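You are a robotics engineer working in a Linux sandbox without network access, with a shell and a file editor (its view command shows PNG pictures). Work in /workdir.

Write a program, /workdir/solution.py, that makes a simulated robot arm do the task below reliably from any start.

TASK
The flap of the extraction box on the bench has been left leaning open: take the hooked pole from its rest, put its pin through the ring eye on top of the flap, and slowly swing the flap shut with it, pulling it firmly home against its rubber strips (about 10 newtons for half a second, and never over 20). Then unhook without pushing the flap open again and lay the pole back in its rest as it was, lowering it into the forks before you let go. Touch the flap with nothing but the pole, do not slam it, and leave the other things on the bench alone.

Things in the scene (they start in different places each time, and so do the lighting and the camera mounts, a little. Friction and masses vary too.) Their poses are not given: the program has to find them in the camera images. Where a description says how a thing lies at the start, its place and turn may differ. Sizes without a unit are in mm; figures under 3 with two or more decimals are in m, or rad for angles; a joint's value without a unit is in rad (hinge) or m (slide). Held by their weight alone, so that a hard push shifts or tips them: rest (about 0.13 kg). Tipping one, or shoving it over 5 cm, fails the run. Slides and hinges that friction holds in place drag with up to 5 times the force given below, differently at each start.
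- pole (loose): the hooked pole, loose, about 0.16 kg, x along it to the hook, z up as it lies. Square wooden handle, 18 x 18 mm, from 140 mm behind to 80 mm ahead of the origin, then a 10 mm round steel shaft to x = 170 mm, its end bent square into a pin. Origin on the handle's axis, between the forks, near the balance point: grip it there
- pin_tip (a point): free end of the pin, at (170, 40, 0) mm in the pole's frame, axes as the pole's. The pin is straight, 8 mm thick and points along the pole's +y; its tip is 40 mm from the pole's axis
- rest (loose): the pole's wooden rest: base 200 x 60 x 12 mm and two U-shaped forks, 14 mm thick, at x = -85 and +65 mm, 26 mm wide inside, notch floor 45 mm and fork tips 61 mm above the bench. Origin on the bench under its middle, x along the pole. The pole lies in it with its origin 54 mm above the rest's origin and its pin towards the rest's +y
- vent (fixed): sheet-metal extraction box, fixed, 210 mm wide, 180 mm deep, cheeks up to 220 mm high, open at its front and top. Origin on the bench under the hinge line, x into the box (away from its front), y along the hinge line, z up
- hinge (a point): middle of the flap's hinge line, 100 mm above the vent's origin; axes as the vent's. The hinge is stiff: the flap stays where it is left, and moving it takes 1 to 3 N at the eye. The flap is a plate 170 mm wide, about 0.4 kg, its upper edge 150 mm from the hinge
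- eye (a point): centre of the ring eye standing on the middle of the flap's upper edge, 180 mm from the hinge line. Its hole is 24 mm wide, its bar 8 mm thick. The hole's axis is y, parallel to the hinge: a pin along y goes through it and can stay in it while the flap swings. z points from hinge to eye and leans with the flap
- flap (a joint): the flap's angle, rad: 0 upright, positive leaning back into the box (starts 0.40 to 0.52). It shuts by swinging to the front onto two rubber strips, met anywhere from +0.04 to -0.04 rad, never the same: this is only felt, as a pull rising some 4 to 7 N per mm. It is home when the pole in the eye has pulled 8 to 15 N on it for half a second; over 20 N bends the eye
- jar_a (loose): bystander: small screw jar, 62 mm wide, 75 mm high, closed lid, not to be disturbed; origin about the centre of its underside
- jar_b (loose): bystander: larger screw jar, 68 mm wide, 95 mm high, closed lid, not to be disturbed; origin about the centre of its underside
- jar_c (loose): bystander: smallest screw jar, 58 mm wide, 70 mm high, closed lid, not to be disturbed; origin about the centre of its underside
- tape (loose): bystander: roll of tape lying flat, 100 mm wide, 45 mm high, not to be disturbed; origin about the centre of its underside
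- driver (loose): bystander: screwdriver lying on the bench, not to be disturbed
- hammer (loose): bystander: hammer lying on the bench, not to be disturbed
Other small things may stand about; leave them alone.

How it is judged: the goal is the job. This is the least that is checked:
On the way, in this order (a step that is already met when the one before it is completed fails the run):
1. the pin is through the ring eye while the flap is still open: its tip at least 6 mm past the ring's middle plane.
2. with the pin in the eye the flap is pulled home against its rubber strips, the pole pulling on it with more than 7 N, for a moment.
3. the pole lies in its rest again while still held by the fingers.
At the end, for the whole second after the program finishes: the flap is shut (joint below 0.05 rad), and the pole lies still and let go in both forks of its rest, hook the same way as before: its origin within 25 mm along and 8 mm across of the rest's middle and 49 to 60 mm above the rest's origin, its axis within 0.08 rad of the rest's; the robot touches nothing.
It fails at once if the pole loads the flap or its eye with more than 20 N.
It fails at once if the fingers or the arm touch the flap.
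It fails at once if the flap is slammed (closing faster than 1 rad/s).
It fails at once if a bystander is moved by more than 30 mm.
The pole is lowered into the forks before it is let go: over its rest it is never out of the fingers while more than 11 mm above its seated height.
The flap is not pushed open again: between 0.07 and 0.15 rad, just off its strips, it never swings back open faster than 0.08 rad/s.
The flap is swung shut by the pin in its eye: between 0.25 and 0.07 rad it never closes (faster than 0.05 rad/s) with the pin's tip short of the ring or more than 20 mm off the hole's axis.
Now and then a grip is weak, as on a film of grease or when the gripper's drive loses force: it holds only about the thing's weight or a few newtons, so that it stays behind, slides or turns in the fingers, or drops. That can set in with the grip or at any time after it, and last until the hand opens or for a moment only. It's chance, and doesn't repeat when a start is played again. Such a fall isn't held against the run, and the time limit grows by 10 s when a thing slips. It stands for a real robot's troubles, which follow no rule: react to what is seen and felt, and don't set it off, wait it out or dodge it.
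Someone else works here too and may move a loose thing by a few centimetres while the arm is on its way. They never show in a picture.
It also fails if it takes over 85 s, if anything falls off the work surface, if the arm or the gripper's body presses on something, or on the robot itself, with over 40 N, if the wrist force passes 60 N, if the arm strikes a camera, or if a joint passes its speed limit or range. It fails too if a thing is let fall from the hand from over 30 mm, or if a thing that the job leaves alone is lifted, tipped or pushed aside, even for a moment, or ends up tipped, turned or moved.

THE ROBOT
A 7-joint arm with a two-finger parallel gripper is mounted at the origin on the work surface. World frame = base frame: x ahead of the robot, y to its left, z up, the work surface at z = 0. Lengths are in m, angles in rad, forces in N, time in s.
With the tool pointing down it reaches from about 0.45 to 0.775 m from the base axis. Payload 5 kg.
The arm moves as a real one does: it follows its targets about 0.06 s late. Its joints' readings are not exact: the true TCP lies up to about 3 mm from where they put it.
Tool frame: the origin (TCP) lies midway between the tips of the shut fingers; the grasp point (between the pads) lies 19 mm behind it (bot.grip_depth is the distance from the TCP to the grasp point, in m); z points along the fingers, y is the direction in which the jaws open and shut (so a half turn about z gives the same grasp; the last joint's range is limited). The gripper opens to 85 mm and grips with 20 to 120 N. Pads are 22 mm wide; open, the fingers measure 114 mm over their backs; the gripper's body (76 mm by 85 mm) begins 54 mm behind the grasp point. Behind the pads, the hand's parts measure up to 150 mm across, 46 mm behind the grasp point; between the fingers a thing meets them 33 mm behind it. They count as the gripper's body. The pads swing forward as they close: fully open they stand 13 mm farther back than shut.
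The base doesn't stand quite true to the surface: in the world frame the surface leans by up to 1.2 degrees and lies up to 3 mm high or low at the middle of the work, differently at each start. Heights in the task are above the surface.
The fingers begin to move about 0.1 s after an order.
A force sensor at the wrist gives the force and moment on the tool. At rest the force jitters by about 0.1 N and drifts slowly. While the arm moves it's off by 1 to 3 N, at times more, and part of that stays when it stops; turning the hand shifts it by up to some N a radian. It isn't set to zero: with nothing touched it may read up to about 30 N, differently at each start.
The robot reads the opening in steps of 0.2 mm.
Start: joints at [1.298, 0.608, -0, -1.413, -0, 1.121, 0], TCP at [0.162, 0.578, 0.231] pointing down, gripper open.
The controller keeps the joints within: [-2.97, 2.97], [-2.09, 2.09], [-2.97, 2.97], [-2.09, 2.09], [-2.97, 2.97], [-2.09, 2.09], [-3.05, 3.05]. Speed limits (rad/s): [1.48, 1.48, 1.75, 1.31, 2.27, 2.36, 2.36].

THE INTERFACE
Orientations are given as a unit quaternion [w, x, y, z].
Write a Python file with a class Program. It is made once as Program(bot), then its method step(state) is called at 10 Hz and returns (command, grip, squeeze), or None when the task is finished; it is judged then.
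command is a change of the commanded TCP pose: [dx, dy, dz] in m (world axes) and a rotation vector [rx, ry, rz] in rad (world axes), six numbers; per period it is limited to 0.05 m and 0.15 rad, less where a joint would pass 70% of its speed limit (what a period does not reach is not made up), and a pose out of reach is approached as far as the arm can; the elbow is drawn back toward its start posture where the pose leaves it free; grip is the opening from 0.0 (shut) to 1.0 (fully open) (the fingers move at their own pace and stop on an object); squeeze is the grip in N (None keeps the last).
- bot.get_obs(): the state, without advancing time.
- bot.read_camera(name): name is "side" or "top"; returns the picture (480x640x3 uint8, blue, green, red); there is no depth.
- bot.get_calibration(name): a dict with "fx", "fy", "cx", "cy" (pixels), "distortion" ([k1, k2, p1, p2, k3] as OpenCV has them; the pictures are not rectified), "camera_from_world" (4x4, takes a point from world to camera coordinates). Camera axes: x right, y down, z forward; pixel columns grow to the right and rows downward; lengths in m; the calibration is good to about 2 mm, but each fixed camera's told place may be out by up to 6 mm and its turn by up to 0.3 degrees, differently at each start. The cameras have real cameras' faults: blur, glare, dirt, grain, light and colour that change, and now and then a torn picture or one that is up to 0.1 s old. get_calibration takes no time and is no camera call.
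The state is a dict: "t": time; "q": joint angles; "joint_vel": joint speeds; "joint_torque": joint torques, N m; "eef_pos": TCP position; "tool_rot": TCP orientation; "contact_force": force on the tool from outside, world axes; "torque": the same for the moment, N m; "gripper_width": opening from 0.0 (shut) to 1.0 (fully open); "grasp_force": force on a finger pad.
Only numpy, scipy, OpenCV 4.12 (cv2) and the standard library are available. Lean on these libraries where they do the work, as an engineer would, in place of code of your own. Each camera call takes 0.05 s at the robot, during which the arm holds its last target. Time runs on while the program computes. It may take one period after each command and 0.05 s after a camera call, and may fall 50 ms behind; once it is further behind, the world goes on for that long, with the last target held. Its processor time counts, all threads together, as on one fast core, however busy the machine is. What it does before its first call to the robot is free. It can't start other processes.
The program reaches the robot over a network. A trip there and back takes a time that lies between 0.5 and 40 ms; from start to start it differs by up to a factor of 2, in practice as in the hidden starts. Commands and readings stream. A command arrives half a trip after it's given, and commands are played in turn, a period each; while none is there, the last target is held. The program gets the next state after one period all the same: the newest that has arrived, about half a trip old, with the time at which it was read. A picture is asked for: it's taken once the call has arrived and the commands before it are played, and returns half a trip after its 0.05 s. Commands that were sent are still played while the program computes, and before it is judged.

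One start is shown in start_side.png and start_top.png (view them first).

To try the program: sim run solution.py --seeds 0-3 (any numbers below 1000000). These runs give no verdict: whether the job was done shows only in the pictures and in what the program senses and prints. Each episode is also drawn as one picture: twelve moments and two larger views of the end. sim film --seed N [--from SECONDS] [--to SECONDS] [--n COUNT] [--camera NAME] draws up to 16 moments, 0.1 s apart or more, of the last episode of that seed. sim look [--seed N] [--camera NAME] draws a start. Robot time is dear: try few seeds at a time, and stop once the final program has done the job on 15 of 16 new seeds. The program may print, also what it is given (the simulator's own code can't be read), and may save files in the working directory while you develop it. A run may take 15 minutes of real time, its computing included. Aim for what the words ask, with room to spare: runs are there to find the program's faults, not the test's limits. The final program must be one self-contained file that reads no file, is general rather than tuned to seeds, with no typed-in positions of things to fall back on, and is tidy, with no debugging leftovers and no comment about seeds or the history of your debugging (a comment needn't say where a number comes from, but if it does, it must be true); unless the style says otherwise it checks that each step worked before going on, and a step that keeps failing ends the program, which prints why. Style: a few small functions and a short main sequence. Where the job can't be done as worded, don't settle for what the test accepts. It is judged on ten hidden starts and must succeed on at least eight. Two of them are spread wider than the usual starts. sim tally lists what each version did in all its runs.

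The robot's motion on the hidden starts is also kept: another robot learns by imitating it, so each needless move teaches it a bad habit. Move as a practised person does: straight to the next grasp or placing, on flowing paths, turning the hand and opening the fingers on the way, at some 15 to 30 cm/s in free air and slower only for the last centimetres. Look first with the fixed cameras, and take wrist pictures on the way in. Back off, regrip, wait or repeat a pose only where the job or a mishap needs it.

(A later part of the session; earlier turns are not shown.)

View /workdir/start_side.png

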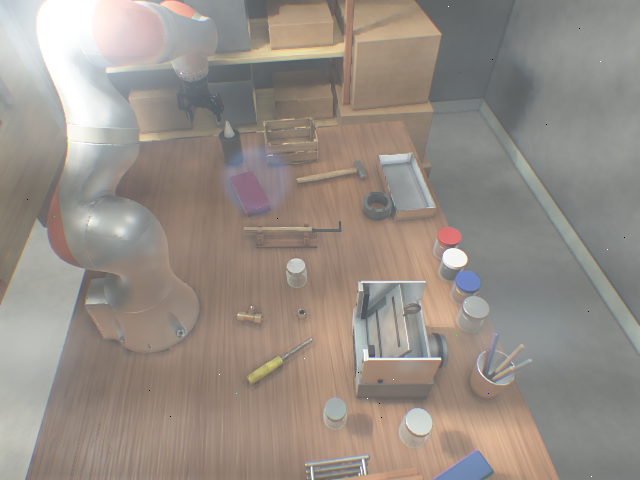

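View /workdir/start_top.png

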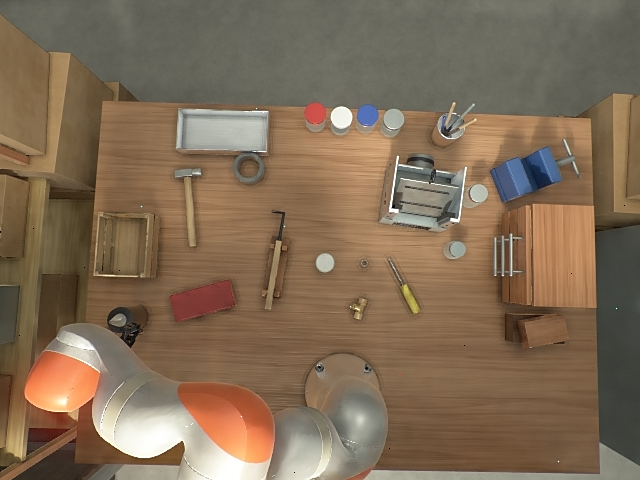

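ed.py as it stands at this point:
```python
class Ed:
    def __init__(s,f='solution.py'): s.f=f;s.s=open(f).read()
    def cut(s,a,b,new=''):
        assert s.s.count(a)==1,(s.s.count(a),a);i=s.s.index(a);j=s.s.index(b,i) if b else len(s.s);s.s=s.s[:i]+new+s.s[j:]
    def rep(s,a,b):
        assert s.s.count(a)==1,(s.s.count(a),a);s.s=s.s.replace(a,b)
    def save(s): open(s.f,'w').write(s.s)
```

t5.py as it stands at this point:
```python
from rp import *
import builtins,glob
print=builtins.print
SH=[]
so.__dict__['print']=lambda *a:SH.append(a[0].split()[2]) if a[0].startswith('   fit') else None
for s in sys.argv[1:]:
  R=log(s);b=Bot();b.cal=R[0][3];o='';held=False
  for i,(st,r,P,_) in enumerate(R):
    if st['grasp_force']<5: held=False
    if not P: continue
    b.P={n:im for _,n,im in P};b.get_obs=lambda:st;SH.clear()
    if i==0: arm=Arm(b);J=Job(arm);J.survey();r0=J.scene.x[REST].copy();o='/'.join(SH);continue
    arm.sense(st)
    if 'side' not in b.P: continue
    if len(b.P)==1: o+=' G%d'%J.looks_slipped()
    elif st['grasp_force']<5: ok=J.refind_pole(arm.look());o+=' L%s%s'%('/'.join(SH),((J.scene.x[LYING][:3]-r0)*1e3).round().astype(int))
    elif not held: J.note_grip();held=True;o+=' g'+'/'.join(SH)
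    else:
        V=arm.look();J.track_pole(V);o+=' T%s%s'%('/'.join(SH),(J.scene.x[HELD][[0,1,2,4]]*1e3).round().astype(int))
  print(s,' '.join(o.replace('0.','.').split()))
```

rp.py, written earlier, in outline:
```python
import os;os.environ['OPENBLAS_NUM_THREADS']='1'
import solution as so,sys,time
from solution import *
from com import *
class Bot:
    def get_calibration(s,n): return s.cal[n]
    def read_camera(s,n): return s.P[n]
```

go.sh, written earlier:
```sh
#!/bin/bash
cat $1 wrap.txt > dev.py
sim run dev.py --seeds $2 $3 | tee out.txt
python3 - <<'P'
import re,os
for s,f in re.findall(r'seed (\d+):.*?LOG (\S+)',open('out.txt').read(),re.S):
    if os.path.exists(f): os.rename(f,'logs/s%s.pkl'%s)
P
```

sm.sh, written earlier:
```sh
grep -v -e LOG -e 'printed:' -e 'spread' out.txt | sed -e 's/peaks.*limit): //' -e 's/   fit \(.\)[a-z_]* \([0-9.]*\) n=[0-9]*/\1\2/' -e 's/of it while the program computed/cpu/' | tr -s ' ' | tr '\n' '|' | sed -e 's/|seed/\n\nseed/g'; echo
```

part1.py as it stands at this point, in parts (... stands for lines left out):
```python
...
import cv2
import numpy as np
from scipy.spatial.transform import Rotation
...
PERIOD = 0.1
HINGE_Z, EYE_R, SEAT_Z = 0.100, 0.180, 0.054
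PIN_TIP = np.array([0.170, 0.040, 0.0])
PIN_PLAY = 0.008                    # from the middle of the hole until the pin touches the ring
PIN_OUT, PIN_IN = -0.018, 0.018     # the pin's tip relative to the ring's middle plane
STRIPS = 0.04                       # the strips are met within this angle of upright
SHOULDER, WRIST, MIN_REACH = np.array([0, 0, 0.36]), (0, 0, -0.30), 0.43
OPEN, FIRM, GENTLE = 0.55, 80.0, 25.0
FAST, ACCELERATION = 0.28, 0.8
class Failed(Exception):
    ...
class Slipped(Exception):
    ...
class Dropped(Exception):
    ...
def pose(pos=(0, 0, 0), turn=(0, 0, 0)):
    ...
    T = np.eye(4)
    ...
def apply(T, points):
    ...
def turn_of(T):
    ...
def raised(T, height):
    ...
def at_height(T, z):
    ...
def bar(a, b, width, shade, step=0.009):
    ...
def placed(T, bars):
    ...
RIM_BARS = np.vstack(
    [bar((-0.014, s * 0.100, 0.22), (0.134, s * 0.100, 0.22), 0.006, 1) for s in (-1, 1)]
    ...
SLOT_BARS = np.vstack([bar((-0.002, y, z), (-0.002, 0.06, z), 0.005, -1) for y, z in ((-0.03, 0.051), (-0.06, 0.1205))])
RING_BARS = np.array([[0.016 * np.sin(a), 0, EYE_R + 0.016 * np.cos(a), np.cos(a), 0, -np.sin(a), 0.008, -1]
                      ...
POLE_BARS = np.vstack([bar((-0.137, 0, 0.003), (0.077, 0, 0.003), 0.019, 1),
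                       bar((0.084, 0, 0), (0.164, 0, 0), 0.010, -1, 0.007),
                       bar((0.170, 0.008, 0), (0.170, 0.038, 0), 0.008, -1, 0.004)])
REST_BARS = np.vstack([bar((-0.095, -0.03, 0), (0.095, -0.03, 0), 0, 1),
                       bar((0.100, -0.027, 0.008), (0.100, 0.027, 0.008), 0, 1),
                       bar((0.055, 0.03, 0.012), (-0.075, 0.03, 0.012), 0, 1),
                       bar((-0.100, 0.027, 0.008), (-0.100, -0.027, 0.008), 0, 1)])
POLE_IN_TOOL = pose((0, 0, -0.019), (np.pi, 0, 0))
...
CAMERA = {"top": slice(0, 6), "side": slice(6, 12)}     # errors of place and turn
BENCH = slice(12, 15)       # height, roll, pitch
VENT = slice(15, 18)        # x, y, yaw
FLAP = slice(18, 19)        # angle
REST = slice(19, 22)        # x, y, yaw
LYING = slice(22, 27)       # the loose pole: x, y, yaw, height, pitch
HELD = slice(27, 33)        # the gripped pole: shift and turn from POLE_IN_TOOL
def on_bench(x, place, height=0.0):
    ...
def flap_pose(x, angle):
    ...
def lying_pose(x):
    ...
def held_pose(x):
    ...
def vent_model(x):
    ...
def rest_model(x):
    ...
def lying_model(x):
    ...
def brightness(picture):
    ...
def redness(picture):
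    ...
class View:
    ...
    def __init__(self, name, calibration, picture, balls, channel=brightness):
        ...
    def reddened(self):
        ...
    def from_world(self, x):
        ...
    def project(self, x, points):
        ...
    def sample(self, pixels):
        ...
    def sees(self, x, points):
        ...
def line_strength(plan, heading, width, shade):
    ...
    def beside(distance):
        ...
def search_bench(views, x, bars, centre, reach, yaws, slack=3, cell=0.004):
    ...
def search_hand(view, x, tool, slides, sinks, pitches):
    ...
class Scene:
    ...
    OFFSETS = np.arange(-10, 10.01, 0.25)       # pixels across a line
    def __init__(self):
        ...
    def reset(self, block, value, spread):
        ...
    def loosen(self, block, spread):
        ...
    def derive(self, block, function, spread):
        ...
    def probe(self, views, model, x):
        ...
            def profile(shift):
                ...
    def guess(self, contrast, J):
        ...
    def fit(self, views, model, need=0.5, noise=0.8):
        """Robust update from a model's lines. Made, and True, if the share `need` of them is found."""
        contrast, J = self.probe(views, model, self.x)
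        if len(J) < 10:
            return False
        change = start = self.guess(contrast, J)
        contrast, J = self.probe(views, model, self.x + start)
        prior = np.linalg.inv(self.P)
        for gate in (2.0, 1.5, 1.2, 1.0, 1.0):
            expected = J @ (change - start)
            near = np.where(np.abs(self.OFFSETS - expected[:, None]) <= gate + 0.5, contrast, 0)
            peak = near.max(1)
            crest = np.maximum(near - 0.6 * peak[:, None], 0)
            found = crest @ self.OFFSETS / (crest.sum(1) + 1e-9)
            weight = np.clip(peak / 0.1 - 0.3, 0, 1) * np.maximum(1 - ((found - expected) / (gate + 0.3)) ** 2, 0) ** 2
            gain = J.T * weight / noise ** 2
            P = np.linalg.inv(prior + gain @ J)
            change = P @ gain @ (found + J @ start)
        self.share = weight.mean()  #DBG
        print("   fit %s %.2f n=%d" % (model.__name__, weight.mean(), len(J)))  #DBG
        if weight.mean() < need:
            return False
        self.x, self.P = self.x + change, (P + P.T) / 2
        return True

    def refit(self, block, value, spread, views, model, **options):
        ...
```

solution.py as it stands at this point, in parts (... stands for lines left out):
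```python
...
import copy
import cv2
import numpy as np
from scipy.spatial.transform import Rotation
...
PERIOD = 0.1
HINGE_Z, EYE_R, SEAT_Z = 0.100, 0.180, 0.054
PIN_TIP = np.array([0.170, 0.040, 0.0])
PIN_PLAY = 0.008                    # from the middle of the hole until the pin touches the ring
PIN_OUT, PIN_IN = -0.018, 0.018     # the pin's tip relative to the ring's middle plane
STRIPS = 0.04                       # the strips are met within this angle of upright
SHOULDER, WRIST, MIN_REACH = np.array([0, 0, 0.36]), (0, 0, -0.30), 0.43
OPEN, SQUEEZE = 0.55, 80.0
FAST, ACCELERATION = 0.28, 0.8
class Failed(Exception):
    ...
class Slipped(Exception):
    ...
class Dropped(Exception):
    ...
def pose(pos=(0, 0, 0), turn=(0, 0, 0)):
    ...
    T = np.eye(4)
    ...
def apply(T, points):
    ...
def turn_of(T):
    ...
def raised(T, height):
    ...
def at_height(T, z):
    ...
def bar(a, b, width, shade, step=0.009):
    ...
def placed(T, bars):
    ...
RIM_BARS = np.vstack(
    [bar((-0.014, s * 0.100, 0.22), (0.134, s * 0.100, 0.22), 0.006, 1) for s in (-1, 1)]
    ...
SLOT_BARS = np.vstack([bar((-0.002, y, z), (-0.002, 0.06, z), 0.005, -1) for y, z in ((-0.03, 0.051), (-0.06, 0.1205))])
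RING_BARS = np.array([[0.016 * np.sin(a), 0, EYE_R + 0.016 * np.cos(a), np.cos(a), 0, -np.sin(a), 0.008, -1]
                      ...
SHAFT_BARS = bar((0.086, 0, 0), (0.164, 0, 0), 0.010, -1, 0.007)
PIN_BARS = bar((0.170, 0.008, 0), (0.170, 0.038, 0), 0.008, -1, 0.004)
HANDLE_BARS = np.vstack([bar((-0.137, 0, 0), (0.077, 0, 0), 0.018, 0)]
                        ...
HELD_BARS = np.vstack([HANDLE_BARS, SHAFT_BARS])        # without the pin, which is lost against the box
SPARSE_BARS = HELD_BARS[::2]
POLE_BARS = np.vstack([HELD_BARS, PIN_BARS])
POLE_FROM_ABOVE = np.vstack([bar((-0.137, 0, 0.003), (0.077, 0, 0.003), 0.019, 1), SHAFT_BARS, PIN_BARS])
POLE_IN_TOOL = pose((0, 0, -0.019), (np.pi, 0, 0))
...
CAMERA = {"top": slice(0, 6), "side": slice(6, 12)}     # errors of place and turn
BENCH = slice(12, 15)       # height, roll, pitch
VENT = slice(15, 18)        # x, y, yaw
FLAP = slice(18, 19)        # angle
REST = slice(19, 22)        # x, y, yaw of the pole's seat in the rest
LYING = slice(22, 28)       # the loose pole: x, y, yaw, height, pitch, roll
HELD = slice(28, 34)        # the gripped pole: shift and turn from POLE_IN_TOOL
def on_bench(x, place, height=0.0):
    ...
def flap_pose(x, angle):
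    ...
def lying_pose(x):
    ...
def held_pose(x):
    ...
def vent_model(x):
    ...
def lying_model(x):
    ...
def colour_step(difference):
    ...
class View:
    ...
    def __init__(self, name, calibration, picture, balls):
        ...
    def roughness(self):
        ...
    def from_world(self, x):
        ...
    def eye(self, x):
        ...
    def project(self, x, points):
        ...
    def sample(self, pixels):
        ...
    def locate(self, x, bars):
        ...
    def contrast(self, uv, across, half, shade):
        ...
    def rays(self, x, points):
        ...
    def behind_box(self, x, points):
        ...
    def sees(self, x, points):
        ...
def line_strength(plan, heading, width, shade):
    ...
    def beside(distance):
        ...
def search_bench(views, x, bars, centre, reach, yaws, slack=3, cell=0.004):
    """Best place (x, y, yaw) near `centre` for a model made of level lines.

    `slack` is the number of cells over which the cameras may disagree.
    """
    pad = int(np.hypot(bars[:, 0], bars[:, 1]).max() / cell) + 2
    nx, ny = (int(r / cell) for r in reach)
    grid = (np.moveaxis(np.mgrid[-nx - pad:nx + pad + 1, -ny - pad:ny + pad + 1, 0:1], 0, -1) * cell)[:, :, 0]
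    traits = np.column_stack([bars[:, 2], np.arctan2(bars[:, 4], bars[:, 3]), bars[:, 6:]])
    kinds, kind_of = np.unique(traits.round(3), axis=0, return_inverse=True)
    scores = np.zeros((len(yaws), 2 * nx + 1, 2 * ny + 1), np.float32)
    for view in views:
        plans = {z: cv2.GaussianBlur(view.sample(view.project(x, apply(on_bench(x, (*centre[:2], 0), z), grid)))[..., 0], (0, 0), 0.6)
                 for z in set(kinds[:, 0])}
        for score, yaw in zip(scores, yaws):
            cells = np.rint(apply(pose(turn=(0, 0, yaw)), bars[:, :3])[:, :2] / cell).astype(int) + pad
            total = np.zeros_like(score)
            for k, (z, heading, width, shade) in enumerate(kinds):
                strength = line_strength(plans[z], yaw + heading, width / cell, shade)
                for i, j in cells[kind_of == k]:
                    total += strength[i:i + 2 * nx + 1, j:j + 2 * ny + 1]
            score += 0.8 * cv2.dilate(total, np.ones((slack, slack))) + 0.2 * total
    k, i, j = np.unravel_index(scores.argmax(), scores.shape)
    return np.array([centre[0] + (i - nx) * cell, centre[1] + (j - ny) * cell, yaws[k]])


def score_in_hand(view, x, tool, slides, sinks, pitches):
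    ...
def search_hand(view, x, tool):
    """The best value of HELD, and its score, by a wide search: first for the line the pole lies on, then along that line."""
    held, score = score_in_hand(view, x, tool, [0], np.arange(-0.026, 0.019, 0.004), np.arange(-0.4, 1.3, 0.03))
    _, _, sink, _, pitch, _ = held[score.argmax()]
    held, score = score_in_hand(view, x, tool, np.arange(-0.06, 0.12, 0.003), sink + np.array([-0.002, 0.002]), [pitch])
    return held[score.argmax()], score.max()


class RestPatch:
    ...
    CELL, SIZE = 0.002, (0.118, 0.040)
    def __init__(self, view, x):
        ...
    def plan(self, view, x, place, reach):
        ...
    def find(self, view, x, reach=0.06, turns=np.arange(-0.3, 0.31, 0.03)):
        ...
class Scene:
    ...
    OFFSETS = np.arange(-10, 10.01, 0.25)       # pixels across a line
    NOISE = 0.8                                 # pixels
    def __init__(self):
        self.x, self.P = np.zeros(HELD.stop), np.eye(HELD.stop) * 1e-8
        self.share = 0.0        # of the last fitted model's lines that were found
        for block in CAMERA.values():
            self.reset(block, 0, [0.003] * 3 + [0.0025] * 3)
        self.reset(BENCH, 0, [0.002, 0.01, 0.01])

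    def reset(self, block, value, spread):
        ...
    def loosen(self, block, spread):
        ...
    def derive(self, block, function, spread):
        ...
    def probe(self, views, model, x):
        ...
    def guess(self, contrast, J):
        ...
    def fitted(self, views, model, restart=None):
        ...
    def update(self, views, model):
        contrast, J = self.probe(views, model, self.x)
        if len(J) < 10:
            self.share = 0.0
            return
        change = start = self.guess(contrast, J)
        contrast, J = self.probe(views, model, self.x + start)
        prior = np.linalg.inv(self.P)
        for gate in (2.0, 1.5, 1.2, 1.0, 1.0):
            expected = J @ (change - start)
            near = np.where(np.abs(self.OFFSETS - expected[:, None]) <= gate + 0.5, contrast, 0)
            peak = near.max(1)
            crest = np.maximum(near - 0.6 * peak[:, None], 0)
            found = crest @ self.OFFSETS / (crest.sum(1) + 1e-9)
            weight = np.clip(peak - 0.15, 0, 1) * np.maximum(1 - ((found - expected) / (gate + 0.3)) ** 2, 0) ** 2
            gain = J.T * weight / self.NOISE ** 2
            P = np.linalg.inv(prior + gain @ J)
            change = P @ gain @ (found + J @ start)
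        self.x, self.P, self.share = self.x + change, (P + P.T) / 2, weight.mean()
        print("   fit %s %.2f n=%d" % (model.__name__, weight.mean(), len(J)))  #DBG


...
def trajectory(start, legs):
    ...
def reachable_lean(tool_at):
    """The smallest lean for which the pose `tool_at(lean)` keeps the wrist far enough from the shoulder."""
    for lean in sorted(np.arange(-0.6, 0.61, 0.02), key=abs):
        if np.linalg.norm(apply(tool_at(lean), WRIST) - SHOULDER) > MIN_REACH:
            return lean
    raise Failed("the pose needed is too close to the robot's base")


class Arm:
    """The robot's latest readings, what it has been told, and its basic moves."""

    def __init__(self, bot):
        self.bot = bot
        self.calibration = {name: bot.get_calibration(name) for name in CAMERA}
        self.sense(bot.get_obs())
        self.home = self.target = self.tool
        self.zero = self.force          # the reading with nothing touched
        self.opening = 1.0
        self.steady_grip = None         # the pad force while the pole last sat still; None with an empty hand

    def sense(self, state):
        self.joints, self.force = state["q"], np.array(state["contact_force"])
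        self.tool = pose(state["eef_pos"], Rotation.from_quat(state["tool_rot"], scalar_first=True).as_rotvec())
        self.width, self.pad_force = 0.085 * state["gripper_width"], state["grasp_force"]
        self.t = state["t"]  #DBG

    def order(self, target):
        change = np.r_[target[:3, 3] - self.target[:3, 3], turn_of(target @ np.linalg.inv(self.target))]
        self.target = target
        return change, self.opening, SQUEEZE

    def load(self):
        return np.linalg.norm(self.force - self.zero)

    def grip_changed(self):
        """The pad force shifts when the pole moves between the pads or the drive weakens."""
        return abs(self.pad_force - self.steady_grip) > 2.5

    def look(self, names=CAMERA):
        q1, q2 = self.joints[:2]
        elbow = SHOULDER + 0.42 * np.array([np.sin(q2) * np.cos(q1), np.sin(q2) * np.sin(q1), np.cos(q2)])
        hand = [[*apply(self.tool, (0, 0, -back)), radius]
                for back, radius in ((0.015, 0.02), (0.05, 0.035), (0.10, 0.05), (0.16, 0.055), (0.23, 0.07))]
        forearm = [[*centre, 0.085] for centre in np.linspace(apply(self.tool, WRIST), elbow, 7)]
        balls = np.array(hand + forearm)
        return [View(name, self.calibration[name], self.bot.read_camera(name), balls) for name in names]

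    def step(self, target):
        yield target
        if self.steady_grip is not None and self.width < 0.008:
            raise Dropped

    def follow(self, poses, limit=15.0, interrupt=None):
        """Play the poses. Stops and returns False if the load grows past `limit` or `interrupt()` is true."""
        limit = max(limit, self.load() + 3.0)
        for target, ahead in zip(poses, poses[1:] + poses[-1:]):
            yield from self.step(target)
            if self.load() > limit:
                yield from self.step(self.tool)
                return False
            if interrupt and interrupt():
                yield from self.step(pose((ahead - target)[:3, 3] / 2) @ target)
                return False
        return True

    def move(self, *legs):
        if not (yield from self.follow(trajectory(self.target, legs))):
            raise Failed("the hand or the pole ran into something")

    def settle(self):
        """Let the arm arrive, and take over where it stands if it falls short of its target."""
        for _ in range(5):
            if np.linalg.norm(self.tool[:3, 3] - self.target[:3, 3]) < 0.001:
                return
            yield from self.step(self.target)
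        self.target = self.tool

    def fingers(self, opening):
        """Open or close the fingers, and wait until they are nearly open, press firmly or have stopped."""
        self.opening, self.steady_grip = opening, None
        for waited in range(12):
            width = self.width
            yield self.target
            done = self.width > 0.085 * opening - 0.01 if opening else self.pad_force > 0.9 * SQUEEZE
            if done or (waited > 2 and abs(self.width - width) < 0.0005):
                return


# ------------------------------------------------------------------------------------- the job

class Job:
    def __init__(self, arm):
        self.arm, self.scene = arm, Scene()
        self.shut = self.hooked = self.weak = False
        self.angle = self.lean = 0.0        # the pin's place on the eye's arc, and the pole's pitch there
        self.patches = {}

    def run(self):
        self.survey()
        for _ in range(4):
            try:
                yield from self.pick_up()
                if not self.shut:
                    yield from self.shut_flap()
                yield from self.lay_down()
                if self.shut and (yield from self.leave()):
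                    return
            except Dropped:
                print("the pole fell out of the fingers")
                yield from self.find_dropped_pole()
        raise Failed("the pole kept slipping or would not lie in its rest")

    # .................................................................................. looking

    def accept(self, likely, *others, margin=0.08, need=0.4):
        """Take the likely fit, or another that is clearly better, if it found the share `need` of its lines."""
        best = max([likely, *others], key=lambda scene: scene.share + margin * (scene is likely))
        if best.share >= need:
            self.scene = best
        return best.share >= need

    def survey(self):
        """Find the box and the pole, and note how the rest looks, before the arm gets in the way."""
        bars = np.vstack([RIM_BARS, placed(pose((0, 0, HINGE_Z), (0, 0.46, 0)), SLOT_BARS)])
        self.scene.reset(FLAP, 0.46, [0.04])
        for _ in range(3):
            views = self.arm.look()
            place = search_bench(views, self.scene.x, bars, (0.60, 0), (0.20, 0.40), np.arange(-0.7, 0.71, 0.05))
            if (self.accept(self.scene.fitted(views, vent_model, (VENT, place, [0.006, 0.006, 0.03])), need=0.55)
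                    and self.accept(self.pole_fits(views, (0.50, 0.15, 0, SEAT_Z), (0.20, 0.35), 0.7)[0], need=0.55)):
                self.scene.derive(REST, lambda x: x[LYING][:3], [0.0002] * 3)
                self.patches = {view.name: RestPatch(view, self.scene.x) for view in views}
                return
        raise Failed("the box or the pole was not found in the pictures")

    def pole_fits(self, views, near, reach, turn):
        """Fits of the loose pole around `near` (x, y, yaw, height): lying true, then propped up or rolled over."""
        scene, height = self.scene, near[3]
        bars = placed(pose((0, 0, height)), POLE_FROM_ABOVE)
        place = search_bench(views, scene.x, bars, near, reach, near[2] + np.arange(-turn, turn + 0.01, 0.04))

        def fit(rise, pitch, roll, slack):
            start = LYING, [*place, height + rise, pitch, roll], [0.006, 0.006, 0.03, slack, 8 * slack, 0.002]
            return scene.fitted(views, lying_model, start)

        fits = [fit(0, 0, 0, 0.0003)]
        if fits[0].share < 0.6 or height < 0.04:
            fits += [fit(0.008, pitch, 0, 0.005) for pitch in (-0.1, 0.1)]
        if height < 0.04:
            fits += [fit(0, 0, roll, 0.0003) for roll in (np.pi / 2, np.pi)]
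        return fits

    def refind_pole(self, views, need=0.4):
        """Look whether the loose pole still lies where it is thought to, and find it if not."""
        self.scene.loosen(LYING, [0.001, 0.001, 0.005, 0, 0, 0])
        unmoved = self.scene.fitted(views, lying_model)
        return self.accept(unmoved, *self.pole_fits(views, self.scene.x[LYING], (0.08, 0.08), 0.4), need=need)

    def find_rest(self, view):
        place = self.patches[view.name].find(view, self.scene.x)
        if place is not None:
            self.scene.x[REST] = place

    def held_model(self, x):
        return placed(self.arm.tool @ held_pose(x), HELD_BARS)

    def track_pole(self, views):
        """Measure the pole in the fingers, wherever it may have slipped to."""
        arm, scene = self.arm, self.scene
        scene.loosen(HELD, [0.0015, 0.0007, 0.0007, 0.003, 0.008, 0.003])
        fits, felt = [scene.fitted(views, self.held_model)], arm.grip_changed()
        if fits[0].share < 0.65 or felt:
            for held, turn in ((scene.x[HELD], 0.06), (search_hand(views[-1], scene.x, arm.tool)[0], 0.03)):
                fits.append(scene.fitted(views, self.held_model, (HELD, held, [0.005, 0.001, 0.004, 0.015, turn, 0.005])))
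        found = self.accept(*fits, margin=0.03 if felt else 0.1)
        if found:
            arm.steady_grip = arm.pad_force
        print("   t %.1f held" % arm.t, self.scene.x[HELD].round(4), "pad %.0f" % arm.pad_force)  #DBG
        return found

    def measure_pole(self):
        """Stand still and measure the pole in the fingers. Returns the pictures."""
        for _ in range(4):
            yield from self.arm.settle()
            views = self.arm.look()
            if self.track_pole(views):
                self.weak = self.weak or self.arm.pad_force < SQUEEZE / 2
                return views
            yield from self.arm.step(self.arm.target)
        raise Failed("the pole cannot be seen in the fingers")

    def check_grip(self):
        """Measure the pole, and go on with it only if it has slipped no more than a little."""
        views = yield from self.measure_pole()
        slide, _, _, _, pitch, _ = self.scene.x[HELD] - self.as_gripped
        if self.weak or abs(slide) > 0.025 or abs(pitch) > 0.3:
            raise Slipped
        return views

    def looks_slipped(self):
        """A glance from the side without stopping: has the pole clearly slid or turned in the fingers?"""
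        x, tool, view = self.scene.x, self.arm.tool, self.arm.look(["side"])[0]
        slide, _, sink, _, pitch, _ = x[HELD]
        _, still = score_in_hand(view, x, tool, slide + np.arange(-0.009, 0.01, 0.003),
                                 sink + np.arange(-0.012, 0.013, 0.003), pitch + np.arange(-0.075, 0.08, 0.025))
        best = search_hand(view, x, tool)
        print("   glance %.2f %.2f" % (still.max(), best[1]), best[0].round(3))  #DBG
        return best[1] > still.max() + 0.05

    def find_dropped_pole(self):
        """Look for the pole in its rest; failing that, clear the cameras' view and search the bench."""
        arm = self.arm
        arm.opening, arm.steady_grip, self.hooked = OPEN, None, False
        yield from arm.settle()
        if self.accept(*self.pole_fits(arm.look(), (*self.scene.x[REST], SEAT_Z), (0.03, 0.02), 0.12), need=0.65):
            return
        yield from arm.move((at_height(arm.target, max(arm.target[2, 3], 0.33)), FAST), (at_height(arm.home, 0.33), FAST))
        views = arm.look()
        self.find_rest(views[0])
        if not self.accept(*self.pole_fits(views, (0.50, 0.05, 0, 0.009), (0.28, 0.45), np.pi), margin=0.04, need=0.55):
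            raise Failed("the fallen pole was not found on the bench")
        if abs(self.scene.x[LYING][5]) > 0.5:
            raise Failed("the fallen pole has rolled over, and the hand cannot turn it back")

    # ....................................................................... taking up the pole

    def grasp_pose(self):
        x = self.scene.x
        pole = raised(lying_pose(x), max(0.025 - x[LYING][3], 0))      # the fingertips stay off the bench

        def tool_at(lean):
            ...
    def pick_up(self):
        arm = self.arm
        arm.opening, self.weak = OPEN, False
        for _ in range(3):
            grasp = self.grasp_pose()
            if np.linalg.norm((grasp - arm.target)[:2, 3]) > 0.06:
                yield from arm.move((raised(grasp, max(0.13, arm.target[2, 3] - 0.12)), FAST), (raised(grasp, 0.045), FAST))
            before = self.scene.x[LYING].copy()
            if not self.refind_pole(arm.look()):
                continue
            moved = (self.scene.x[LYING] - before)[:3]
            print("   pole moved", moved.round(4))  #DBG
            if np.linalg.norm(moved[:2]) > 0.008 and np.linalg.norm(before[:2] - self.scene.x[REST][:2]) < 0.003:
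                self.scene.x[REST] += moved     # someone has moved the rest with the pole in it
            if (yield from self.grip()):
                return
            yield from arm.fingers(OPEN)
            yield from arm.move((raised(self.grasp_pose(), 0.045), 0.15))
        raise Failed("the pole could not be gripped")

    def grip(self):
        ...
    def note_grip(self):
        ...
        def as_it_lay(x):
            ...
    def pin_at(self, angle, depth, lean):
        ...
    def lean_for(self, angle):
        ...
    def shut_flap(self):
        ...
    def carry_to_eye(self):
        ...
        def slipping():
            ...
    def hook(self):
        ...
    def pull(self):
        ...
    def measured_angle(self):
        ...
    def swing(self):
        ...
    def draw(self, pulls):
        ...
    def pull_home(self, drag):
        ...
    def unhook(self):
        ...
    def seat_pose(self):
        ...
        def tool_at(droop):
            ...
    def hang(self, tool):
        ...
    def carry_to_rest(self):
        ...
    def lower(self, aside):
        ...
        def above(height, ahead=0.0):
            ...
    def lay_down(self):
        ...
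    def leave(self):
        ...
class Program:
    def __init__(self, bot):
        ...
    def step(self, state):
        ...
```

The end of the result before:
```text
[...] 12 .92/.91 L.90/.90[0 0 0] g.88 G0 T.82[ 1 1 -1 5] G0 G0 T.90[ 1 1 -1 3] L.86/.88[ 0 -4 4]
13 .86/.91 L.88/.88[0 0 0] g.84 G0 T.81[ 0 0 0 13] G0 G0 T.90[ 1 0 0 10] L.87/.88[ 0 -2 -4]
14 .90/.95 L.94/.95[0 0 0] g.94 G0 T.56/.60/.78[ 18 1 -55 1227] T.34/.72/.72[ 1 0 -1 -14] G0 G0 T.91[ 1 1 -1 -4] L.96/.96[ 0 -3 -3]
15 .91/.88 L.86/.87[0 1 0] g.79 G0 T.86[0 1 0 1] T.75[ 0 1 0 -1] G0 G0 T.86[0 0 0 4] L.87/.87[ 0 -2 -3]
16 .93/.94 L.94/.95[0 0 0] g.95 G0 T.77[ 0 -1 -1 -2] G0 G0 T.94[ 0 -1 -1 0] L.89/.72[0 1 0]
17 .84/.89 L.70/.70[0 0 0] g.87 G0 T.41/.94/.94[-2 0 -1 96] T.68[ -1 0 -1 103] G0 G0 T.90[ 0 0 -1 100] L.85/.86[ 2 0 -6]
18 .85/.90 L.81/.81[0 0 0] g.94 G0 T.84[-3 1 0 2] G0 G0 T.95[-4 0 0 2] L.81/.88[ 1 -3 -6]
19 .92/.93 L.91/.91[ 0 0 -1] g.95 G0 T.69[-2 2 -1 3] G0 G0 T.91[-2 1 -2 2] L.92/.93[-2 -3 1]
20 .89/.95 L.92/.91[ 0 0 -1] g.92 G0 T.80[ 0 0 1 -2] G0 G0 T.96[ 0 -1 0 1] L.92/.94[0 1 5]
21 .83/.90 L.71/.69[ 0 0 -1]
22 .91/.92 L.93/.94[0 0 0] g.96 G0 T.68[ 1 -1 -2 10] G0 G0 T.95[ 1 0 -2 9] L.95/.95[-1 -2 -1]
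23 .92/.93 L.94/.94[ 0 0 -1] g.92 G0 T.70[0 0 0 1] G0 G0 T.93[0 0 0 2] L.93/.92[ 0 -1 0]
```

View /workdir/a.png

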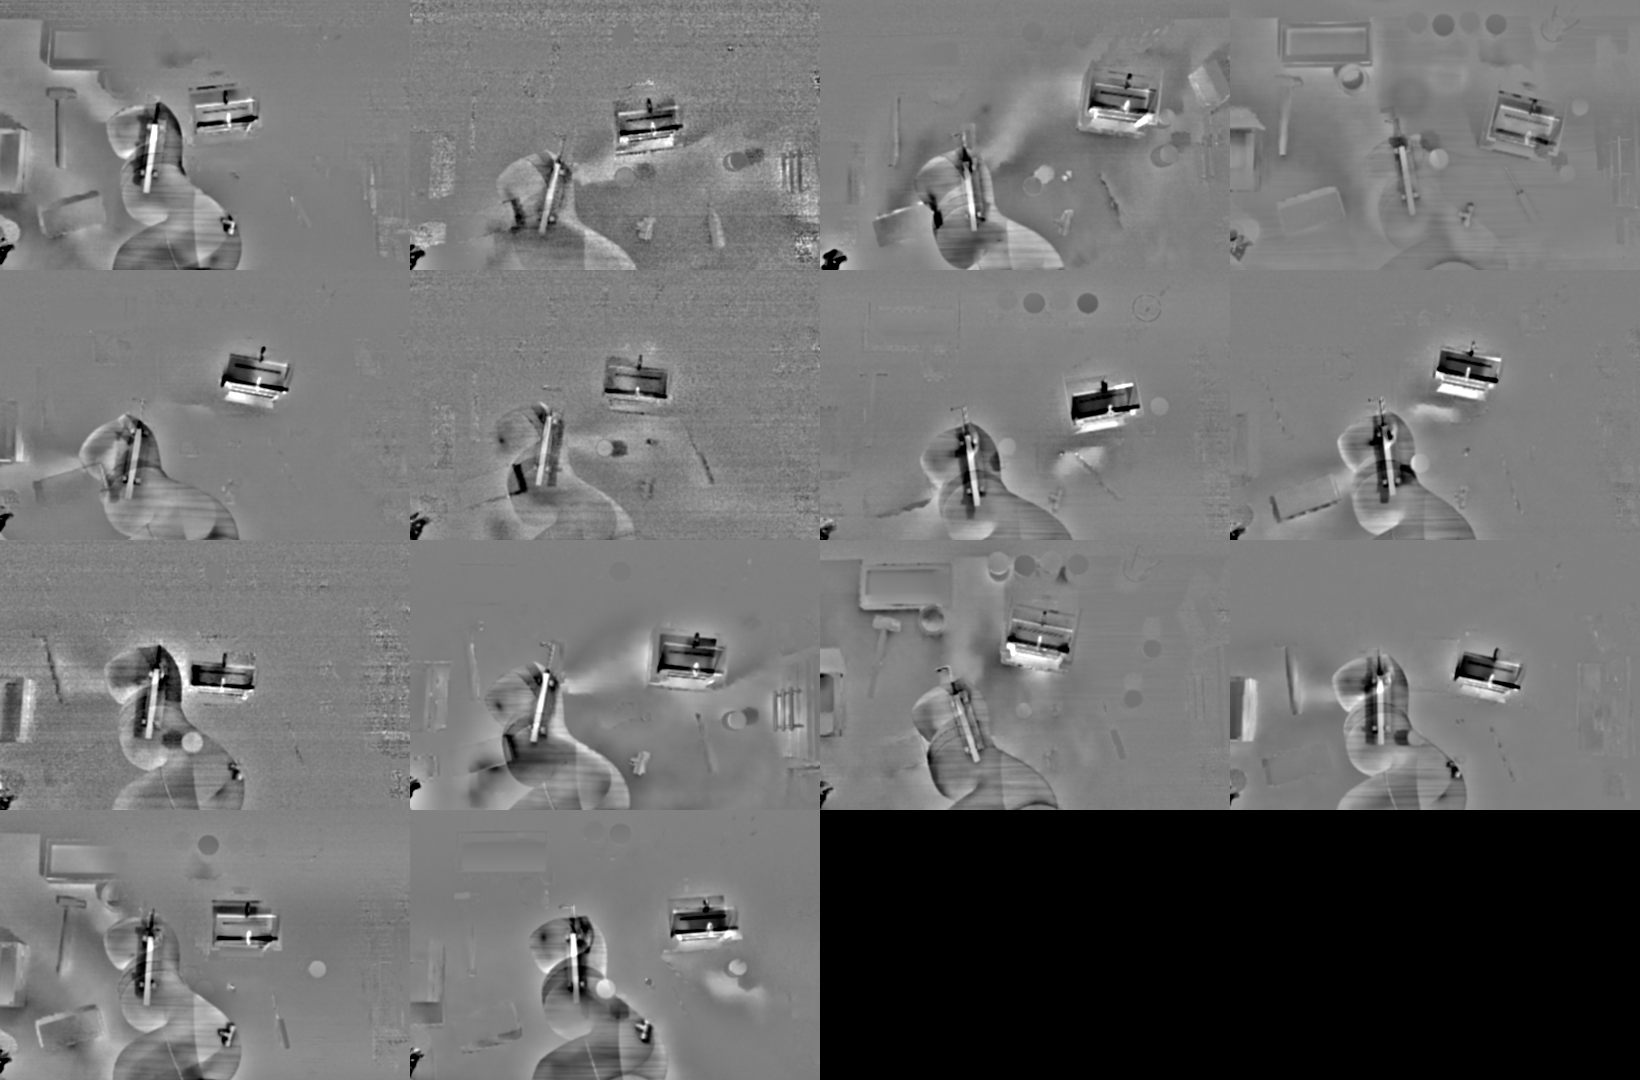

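```bash
cd /workdir; python3 - <<'E'
from ed import Ed
e=Ed()
e.rep('''        self.share = 0.0        # of the last fitted model's lines that were found
''','''        self.found = self.share = 0.0       # samples found in the last fit: their number, and share of those in view
''')
e.rep('''            self.share = 0.0
            return''','''            self.found = self.share = 0.0
            return''')
e.rep('self.x, self.P, self.share = self.x + change, (P + P.T) / 2, weight.mean()','''self.x, self.P = self.x + change, (P + P.T) / 2
        self.found, self.share = weight.sum(), weight.mean()''')
e.rep('''key=lambda scene: scene.share + margin * (scene is likely))''','''key=lambda scene: scene.found * scene.share * (1 + margin * (scene is likely)))''')
e.rep('margin=0.08, need=0.4','margin=0.25, need=0.4')
e.rep('margin=0.03 if felt else 0.1','margin=0.1 if felt else 0.4')
e.rep('margin=0.04, need','margin=0.1, need')
e.rep('fits[0].share < 0.6 or height','fits[0].share < 0.75 or height')
e.rep('np.arange(-0.4, 1.3, 0.03)','np.arange(-0.4, 1.15, 0.03)')
e.save()
E
python3 t5.py 5 14 17 21; cat > t6.py <<'E'
from rp import *
import builtins,copy
print=builtins.print
so.__dict__['print']=lambda *a:None
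rg=np.random.default_rng(0)
for s in sys.argv[1:]:
  R=log(s);b=Bot();b.cal=R[0][3];o='';first=True
  for i,(st,r,P,_) in enumerate(R):
    if not P: continue
    b.P={n:im for _,n,im in P};b.get_obs=lambda:st
    if i==0: arm=Arm(b);J=Job(arm);J.survey();S0=J.scene;r0=S0.x[REST].copy();continue
    arm.sense(st);a=rg.uniform(0,6.3);d=np.r_[rg.uniform(.02,.05)*np.array([np.cos(a),np.sin(a)]),rg.uniform(-.15,.15)]
    J.scene=copy.deepcopy(S0);J.scene.x[REST]+=d;J.scene.x[22:25]+=d
    f=lambda v:str((v*1e3).round().astype(int))
    if first: ok=J.refind_pole(arm.look());o+=' pole%d'%ok+f(J.scene.x[22:25]-r0);first=False
    elif 'side' not in b.P: J.find_rest(arm.look(['top'])[0]);o+=' top'+f(J.scene.x[REST]-r0)
    elif len(b.P)==2 and st['grasp_force']>5 and .055<st['eef_pos'][2]<.1 and st['t']>15: J.find_rest(arm.look()[1]);o+=' side'+f(J.scene.x[REST]-r0)
  print(s,' '.join(o.split()))
E
python3 t6.py 0 1 4 $(seq 6 23)
```

```text
5 .81/.93 L.86/.86[0 0 1] g.83 G0 T.78[-1 0 -1 -5] T.78[-1 0 -1 -3] T.93[-1 -1 -1 -4] L.88/.88[-1 0 0] g.82 G0 T.39/.84/.62[ -2 0 -4 120] T.89[ -1 -1 -3 119] L.83/.86[ 0 3 -10] g.86 G0 T.46/.77/.76[-3 0 -2 63] T.89[-3 0 -2 59] L.41/.67/.66/.44[ 6 6 -69] g.52 G0 T.53/.92/.93[ 4 0 3 72] L.84/.88[ 5 9 -58]
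14 .90/.95 L.94/.95[0 0 0] g.94 G0 T.56/.60/.55[ 1 0 0 -2] T.74[ 1 0 0 -4] G0 G0 T.91[1 0 0 0] L.95/.96[ 0 -3 -3]
17 .84/.89 L.70/.70/.70/.69[0 0 0] g.87 G0 T.41/.94/.94[-2 0 -1 96] T.68[ -1 0 -1 103] G0 G0 T.90[ 0 0 -1 100] L.85/.86[ 2 0 -6]
21 .83/.90 L.71/.69/.64/.68[ 0 0 -1]
0 pole1[0 0 0] side[ 0 1 -9]
1 pole1[ 1 1 -3] side[ 0 0 -3]
4 pole1[-1 0 -1] side[ -22 15 -123]
6 pole1[ 1 1 -1] side[ 0 -1 -11]
7 pole1[0 1 2] side[ 0 -1 -6]
8 pole1[0 0 1] top[ 0 -1 3] side[ 0 -1 14]
9 pole1[ 0 1 -5] top[ 29 11 -21] side[ 1 2 -10]
10 pole1[0 0 3] top[ 0 2 -3] side[ -1 1 -14]
11 pole1[-1 1 -4] top[0 0 0] side[ 0 -1 4]
12 pole1[ 0 1 -2] top[0 0 4] side[0 0 5]
13 pole1[ 0 1 -5] top[ 1 1 -9] side[ 1 2 -11]
14 pole1[ 0 1 -1] top[0 0 1] side[ 0 0 -2]
15 pole1[ 0 0 -1] top[ 0 0 -3] side[ 0 0 -3]
16 pole1[86 49 83] top[0 0 2] side[ 25 -17 -78]
17 pole1[ 0 1 -15] top[ 0 0 -6] side[-44 9 54]
18 pole1[ 0 0 -1] top[ 0 2 -2] side[ 0 1 -9]
19 pole1[ 0 0 -3] top[0 0 1] side[ 0 -1 0]
20 pole1[-1 0 -3] top[0 0 1] side[0 0 7]
21 pole1[ 112 90 -276]
22 pole1[ 0 1 -3] top[ 0 -1 4] side[ 0 -1 2]
23 pole1[-1 0 -2] top[0 0 3] side[ 0 -1 0]
```

```bash
cd /workdir; python3 - <<'E'
from ed import Ed
e=Ed()
e.cut('        plans = {z:','        for score, yaw in zip','''        plans, clear = {}, {}
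        for z in set(kinds[:, 0]):
            points = apply(on_bench(x, (*centre[:2], 0), z), grid)
            plans[z] = cv2.GaussianBlur(view.sample(view.project(x, points))[..., 0], (0, 0), 0.6)
            seen = view.sees(x, points[2::4, 2::4].reshape(-1, 3)).reshape(points[2::4, 2::4].shape[:2])
            clear[z] = cv2.resize(seen.astype(np.float32), plans[z].shape[::-1])
''')
e.rep('strength = line_strength(plans[z]','strength = clear[z] * line_strength(plans[z]')
e.rep('''        return self.accept(unmoved, *self.pole_fits(views, self.scene.x[LYING], (0.08, 0.08), 0.4), need=need)''','''        moved = self.pole_fits(views, self.scene.x[LYING], (0.08, 0.08), 0.4)
        return self.accept(unmoved, *(fit for fit in moved if fit.share > 0.6), need=need)''')
e.rep('def refind_pole(self, views, need=0.4)','def refind_pole(self, views, need=0.5)')
e.cut('    def find_dropped_pole','    # ....................................................................... taking','''    def search_for_pole(self):
        """Clear the cameras' view, then search for the pole in its rest and on the bench."""
        arm = self.arm
        high = max(arm.target[2, 3], 0.33)
        yield from arm.move((at_height(arm.target, high), FAST), (at_height(arm.home, high), FAST))
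        views = arm.look()
        self.find_rest(views[0])
        in_rest = self.pole_fits(views, (*self.scene.x[REST], SEAT_Z), (0.08, 0.08), 0.4)
        if self.accept(*in_rest, need=0.8):
            return
        on_top = self.pole_fits(views, (0.50, 0.05, 0, 0.009), (0.28, 0.45), np.pi)
        if not self.accept(*on_top, *in_rest, margin=0.1, need=0.55):
            raise Failed("the pole was not found in its rest or on the bench")
        print("   found", self.scene.x[LYING].round(3))  #DBG
        if abs(self.scene.x[LYING][5]) > 0.5:
            raise Failed("the fallen pole has rolled over, and the hand cannot turn it back")

    def find_dropped_pole(self):
        arm = self.arm
        arm.opening, arm.steady_grip, self.hooked = OPEN, None, False
        yield from arm.settle()
        if not self.accept(*self.pole_fits(arm.look(), (*self.scene.x[REST], SEAT_Z), (0.03, 0.02), 0.12), need=0.7):
            yield from self.search_for_pole()

''')
e.rep('''            if not self.refind_pole(arm.look()):
                continue''','''            if not (self.refind_pole(arm.look()) or self.refind_pole(arm.look())):
                yield from self.search_for_pole()
                trusted = True
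                continue''')
e.save()
e=Ed()
e.rep('''            if not (self.refind_pole(arm.look()) or self.refind_pole(arm.look())):
                yield from self.search_for_pole()
                trusted = True
                continue''','''            if not (self.refind_pole(arm.look()) or self.refind_pole(arm.look(), need=0.4)) and attempt == 0:
                yield from self.search_for_pole()
                continue''')
e.rep('''        for _ in range(3):
            grasp = self.grasp_pose()''','''        for attempt in range(4):
            grasp = self.grasp_pose()''')
e.save()
E
python3 t6.py 16 21 6 8 16 21 16 21 17 4 5| cut -c1-60
cat > inj.txt <<'E'

_P2=Program
class Program(_P2):
    """test only: loosen the fingers from T0 (s after the first grip) until the hand opens"""
    t_grip=None;done=False;w=0.0172
    def step(s,st):
        g=st['grasp_force']
        if s.t_grip is None and g>60: s.t_grip=st['t']
        on=s.t_grip is not None and not s.done and st['t']>s.t_grip+T0
        if on and GREASE and st['gripper_width']>.1:
            st=dict(st,grasp_force=78.0)
        r=_P2.step(s,st)
        if r is None: return r
        if on and r[1]>0.3: s.done=True;on=False
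        if on:
            s.w+=np.clip((g-PAD)*1.2e-5,-1e-4,2e-4) if PAD else 0.004*(s.w<0.019)
            if st['t']<s.t_grip+T0+1.5: print('inj %.1f %.2f %.1f'%(st['t'],s.w*1e3,g),end=';')
            if not PAD and st['t']>s.t_grip+T0+.5: s.done=True
            r=(r[0],s.w/.085,r[2])
        return r
E
cat > gi.sh <<'E'
cp wrap.txt wrap0.txt; (cat wrap0.txt; echo "T0,PAD,GREASE=$2,$3,$4"; cat inj.txt) > wrap.txt; ./go.sh solution.py $1 --film >/dev/null; cp wrap0.txt wrap.txt; bash sm.sh
E
bash gi.sh 101 0 1.5 0
```

```text
16 pole1[ 0 1 -1] top[0 0 1] side[0 0 0]
21 pole0[40 -4 45]
6 pole0[ -12 -29 -109] side[ 0 -1 -10]
8 pole1[ 0 1 -1] top[ 0 -1 3] side[ 0 -1 14]
16 pole1[ 0 0 -2] top[ 0 0 -1] side[ 0 0 -2]
21 pole1[ 0 1 -3]
16 pole1[ 0 0 -2] top[0 0 0] side[ 0 0 -2]
21 pole0[30 -7 16]
17 pole1[ 0 0 -3] top[ 0 0 -4] side[-10 26 109]
4 pole1[0 0 2] side[-23 -12 8]
5 pole1[-1 1 -1] side[ 0 0 -10] side[ 1 1 -29] side[ 0 4 -75
seed 101: stopped at 9.74 s: the force at the wrist passed 60 N (9.74 s, 0.72 s cpu)| {'wrist_N': 62.99, 'joint_speed': 0.37}| v0.84| l0.96| l0.92| l0.93| pole moved [ 0.0001 -0. -0.0002]| h0.93| inj 5.1 17.26 6.6;inj 5.2 17.28 3.5;h0.77| h0.93| h0.93| t 5.3 held [-0.0005 -0.0007 -0.0072 0. 0.0025 -0.0006] pad 27| the pole slipped in the fingers| inj 5.3 17.48 26.7;inj 5.5 17.68 24.2;inj 5.7 17.87 16.6;inj 5.8 17.95 8.9;inj 5.8 17.96 1.9;inj 6.0 17.94 0.0;inj 6.0 17.92 0.0;inj 6.2 17.90 0.0;inj 6.2 17.89 0.0;h0.08| h0.15| h0.15| t 6.7 held [-0.0005 -0.0007 -0.0072 0. 0.0025 -0.0006] pad 0| h0.11| h0.15| h0.18| t 6.9 held [-0.0005 -0.0007 -0.0072 0. 0.0025 -0.0006] pad 0| h0.13| h0.16| h0.20| t 7.2 held [-0.0005 -0.0007 -0.0072 0. 0.0025 -0.0006] pad 0| h0.12| h0.16| h0.40| t 7.5 held [ 0.0055 0.0003 0.0212 -0.0039 -0.2208 0.0038] pad 0| moved [ 0.0001 -0.0004 0.0019]

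seed 101 drawn, picture: /workdir/pics/film_43_101.png|1 run|
```

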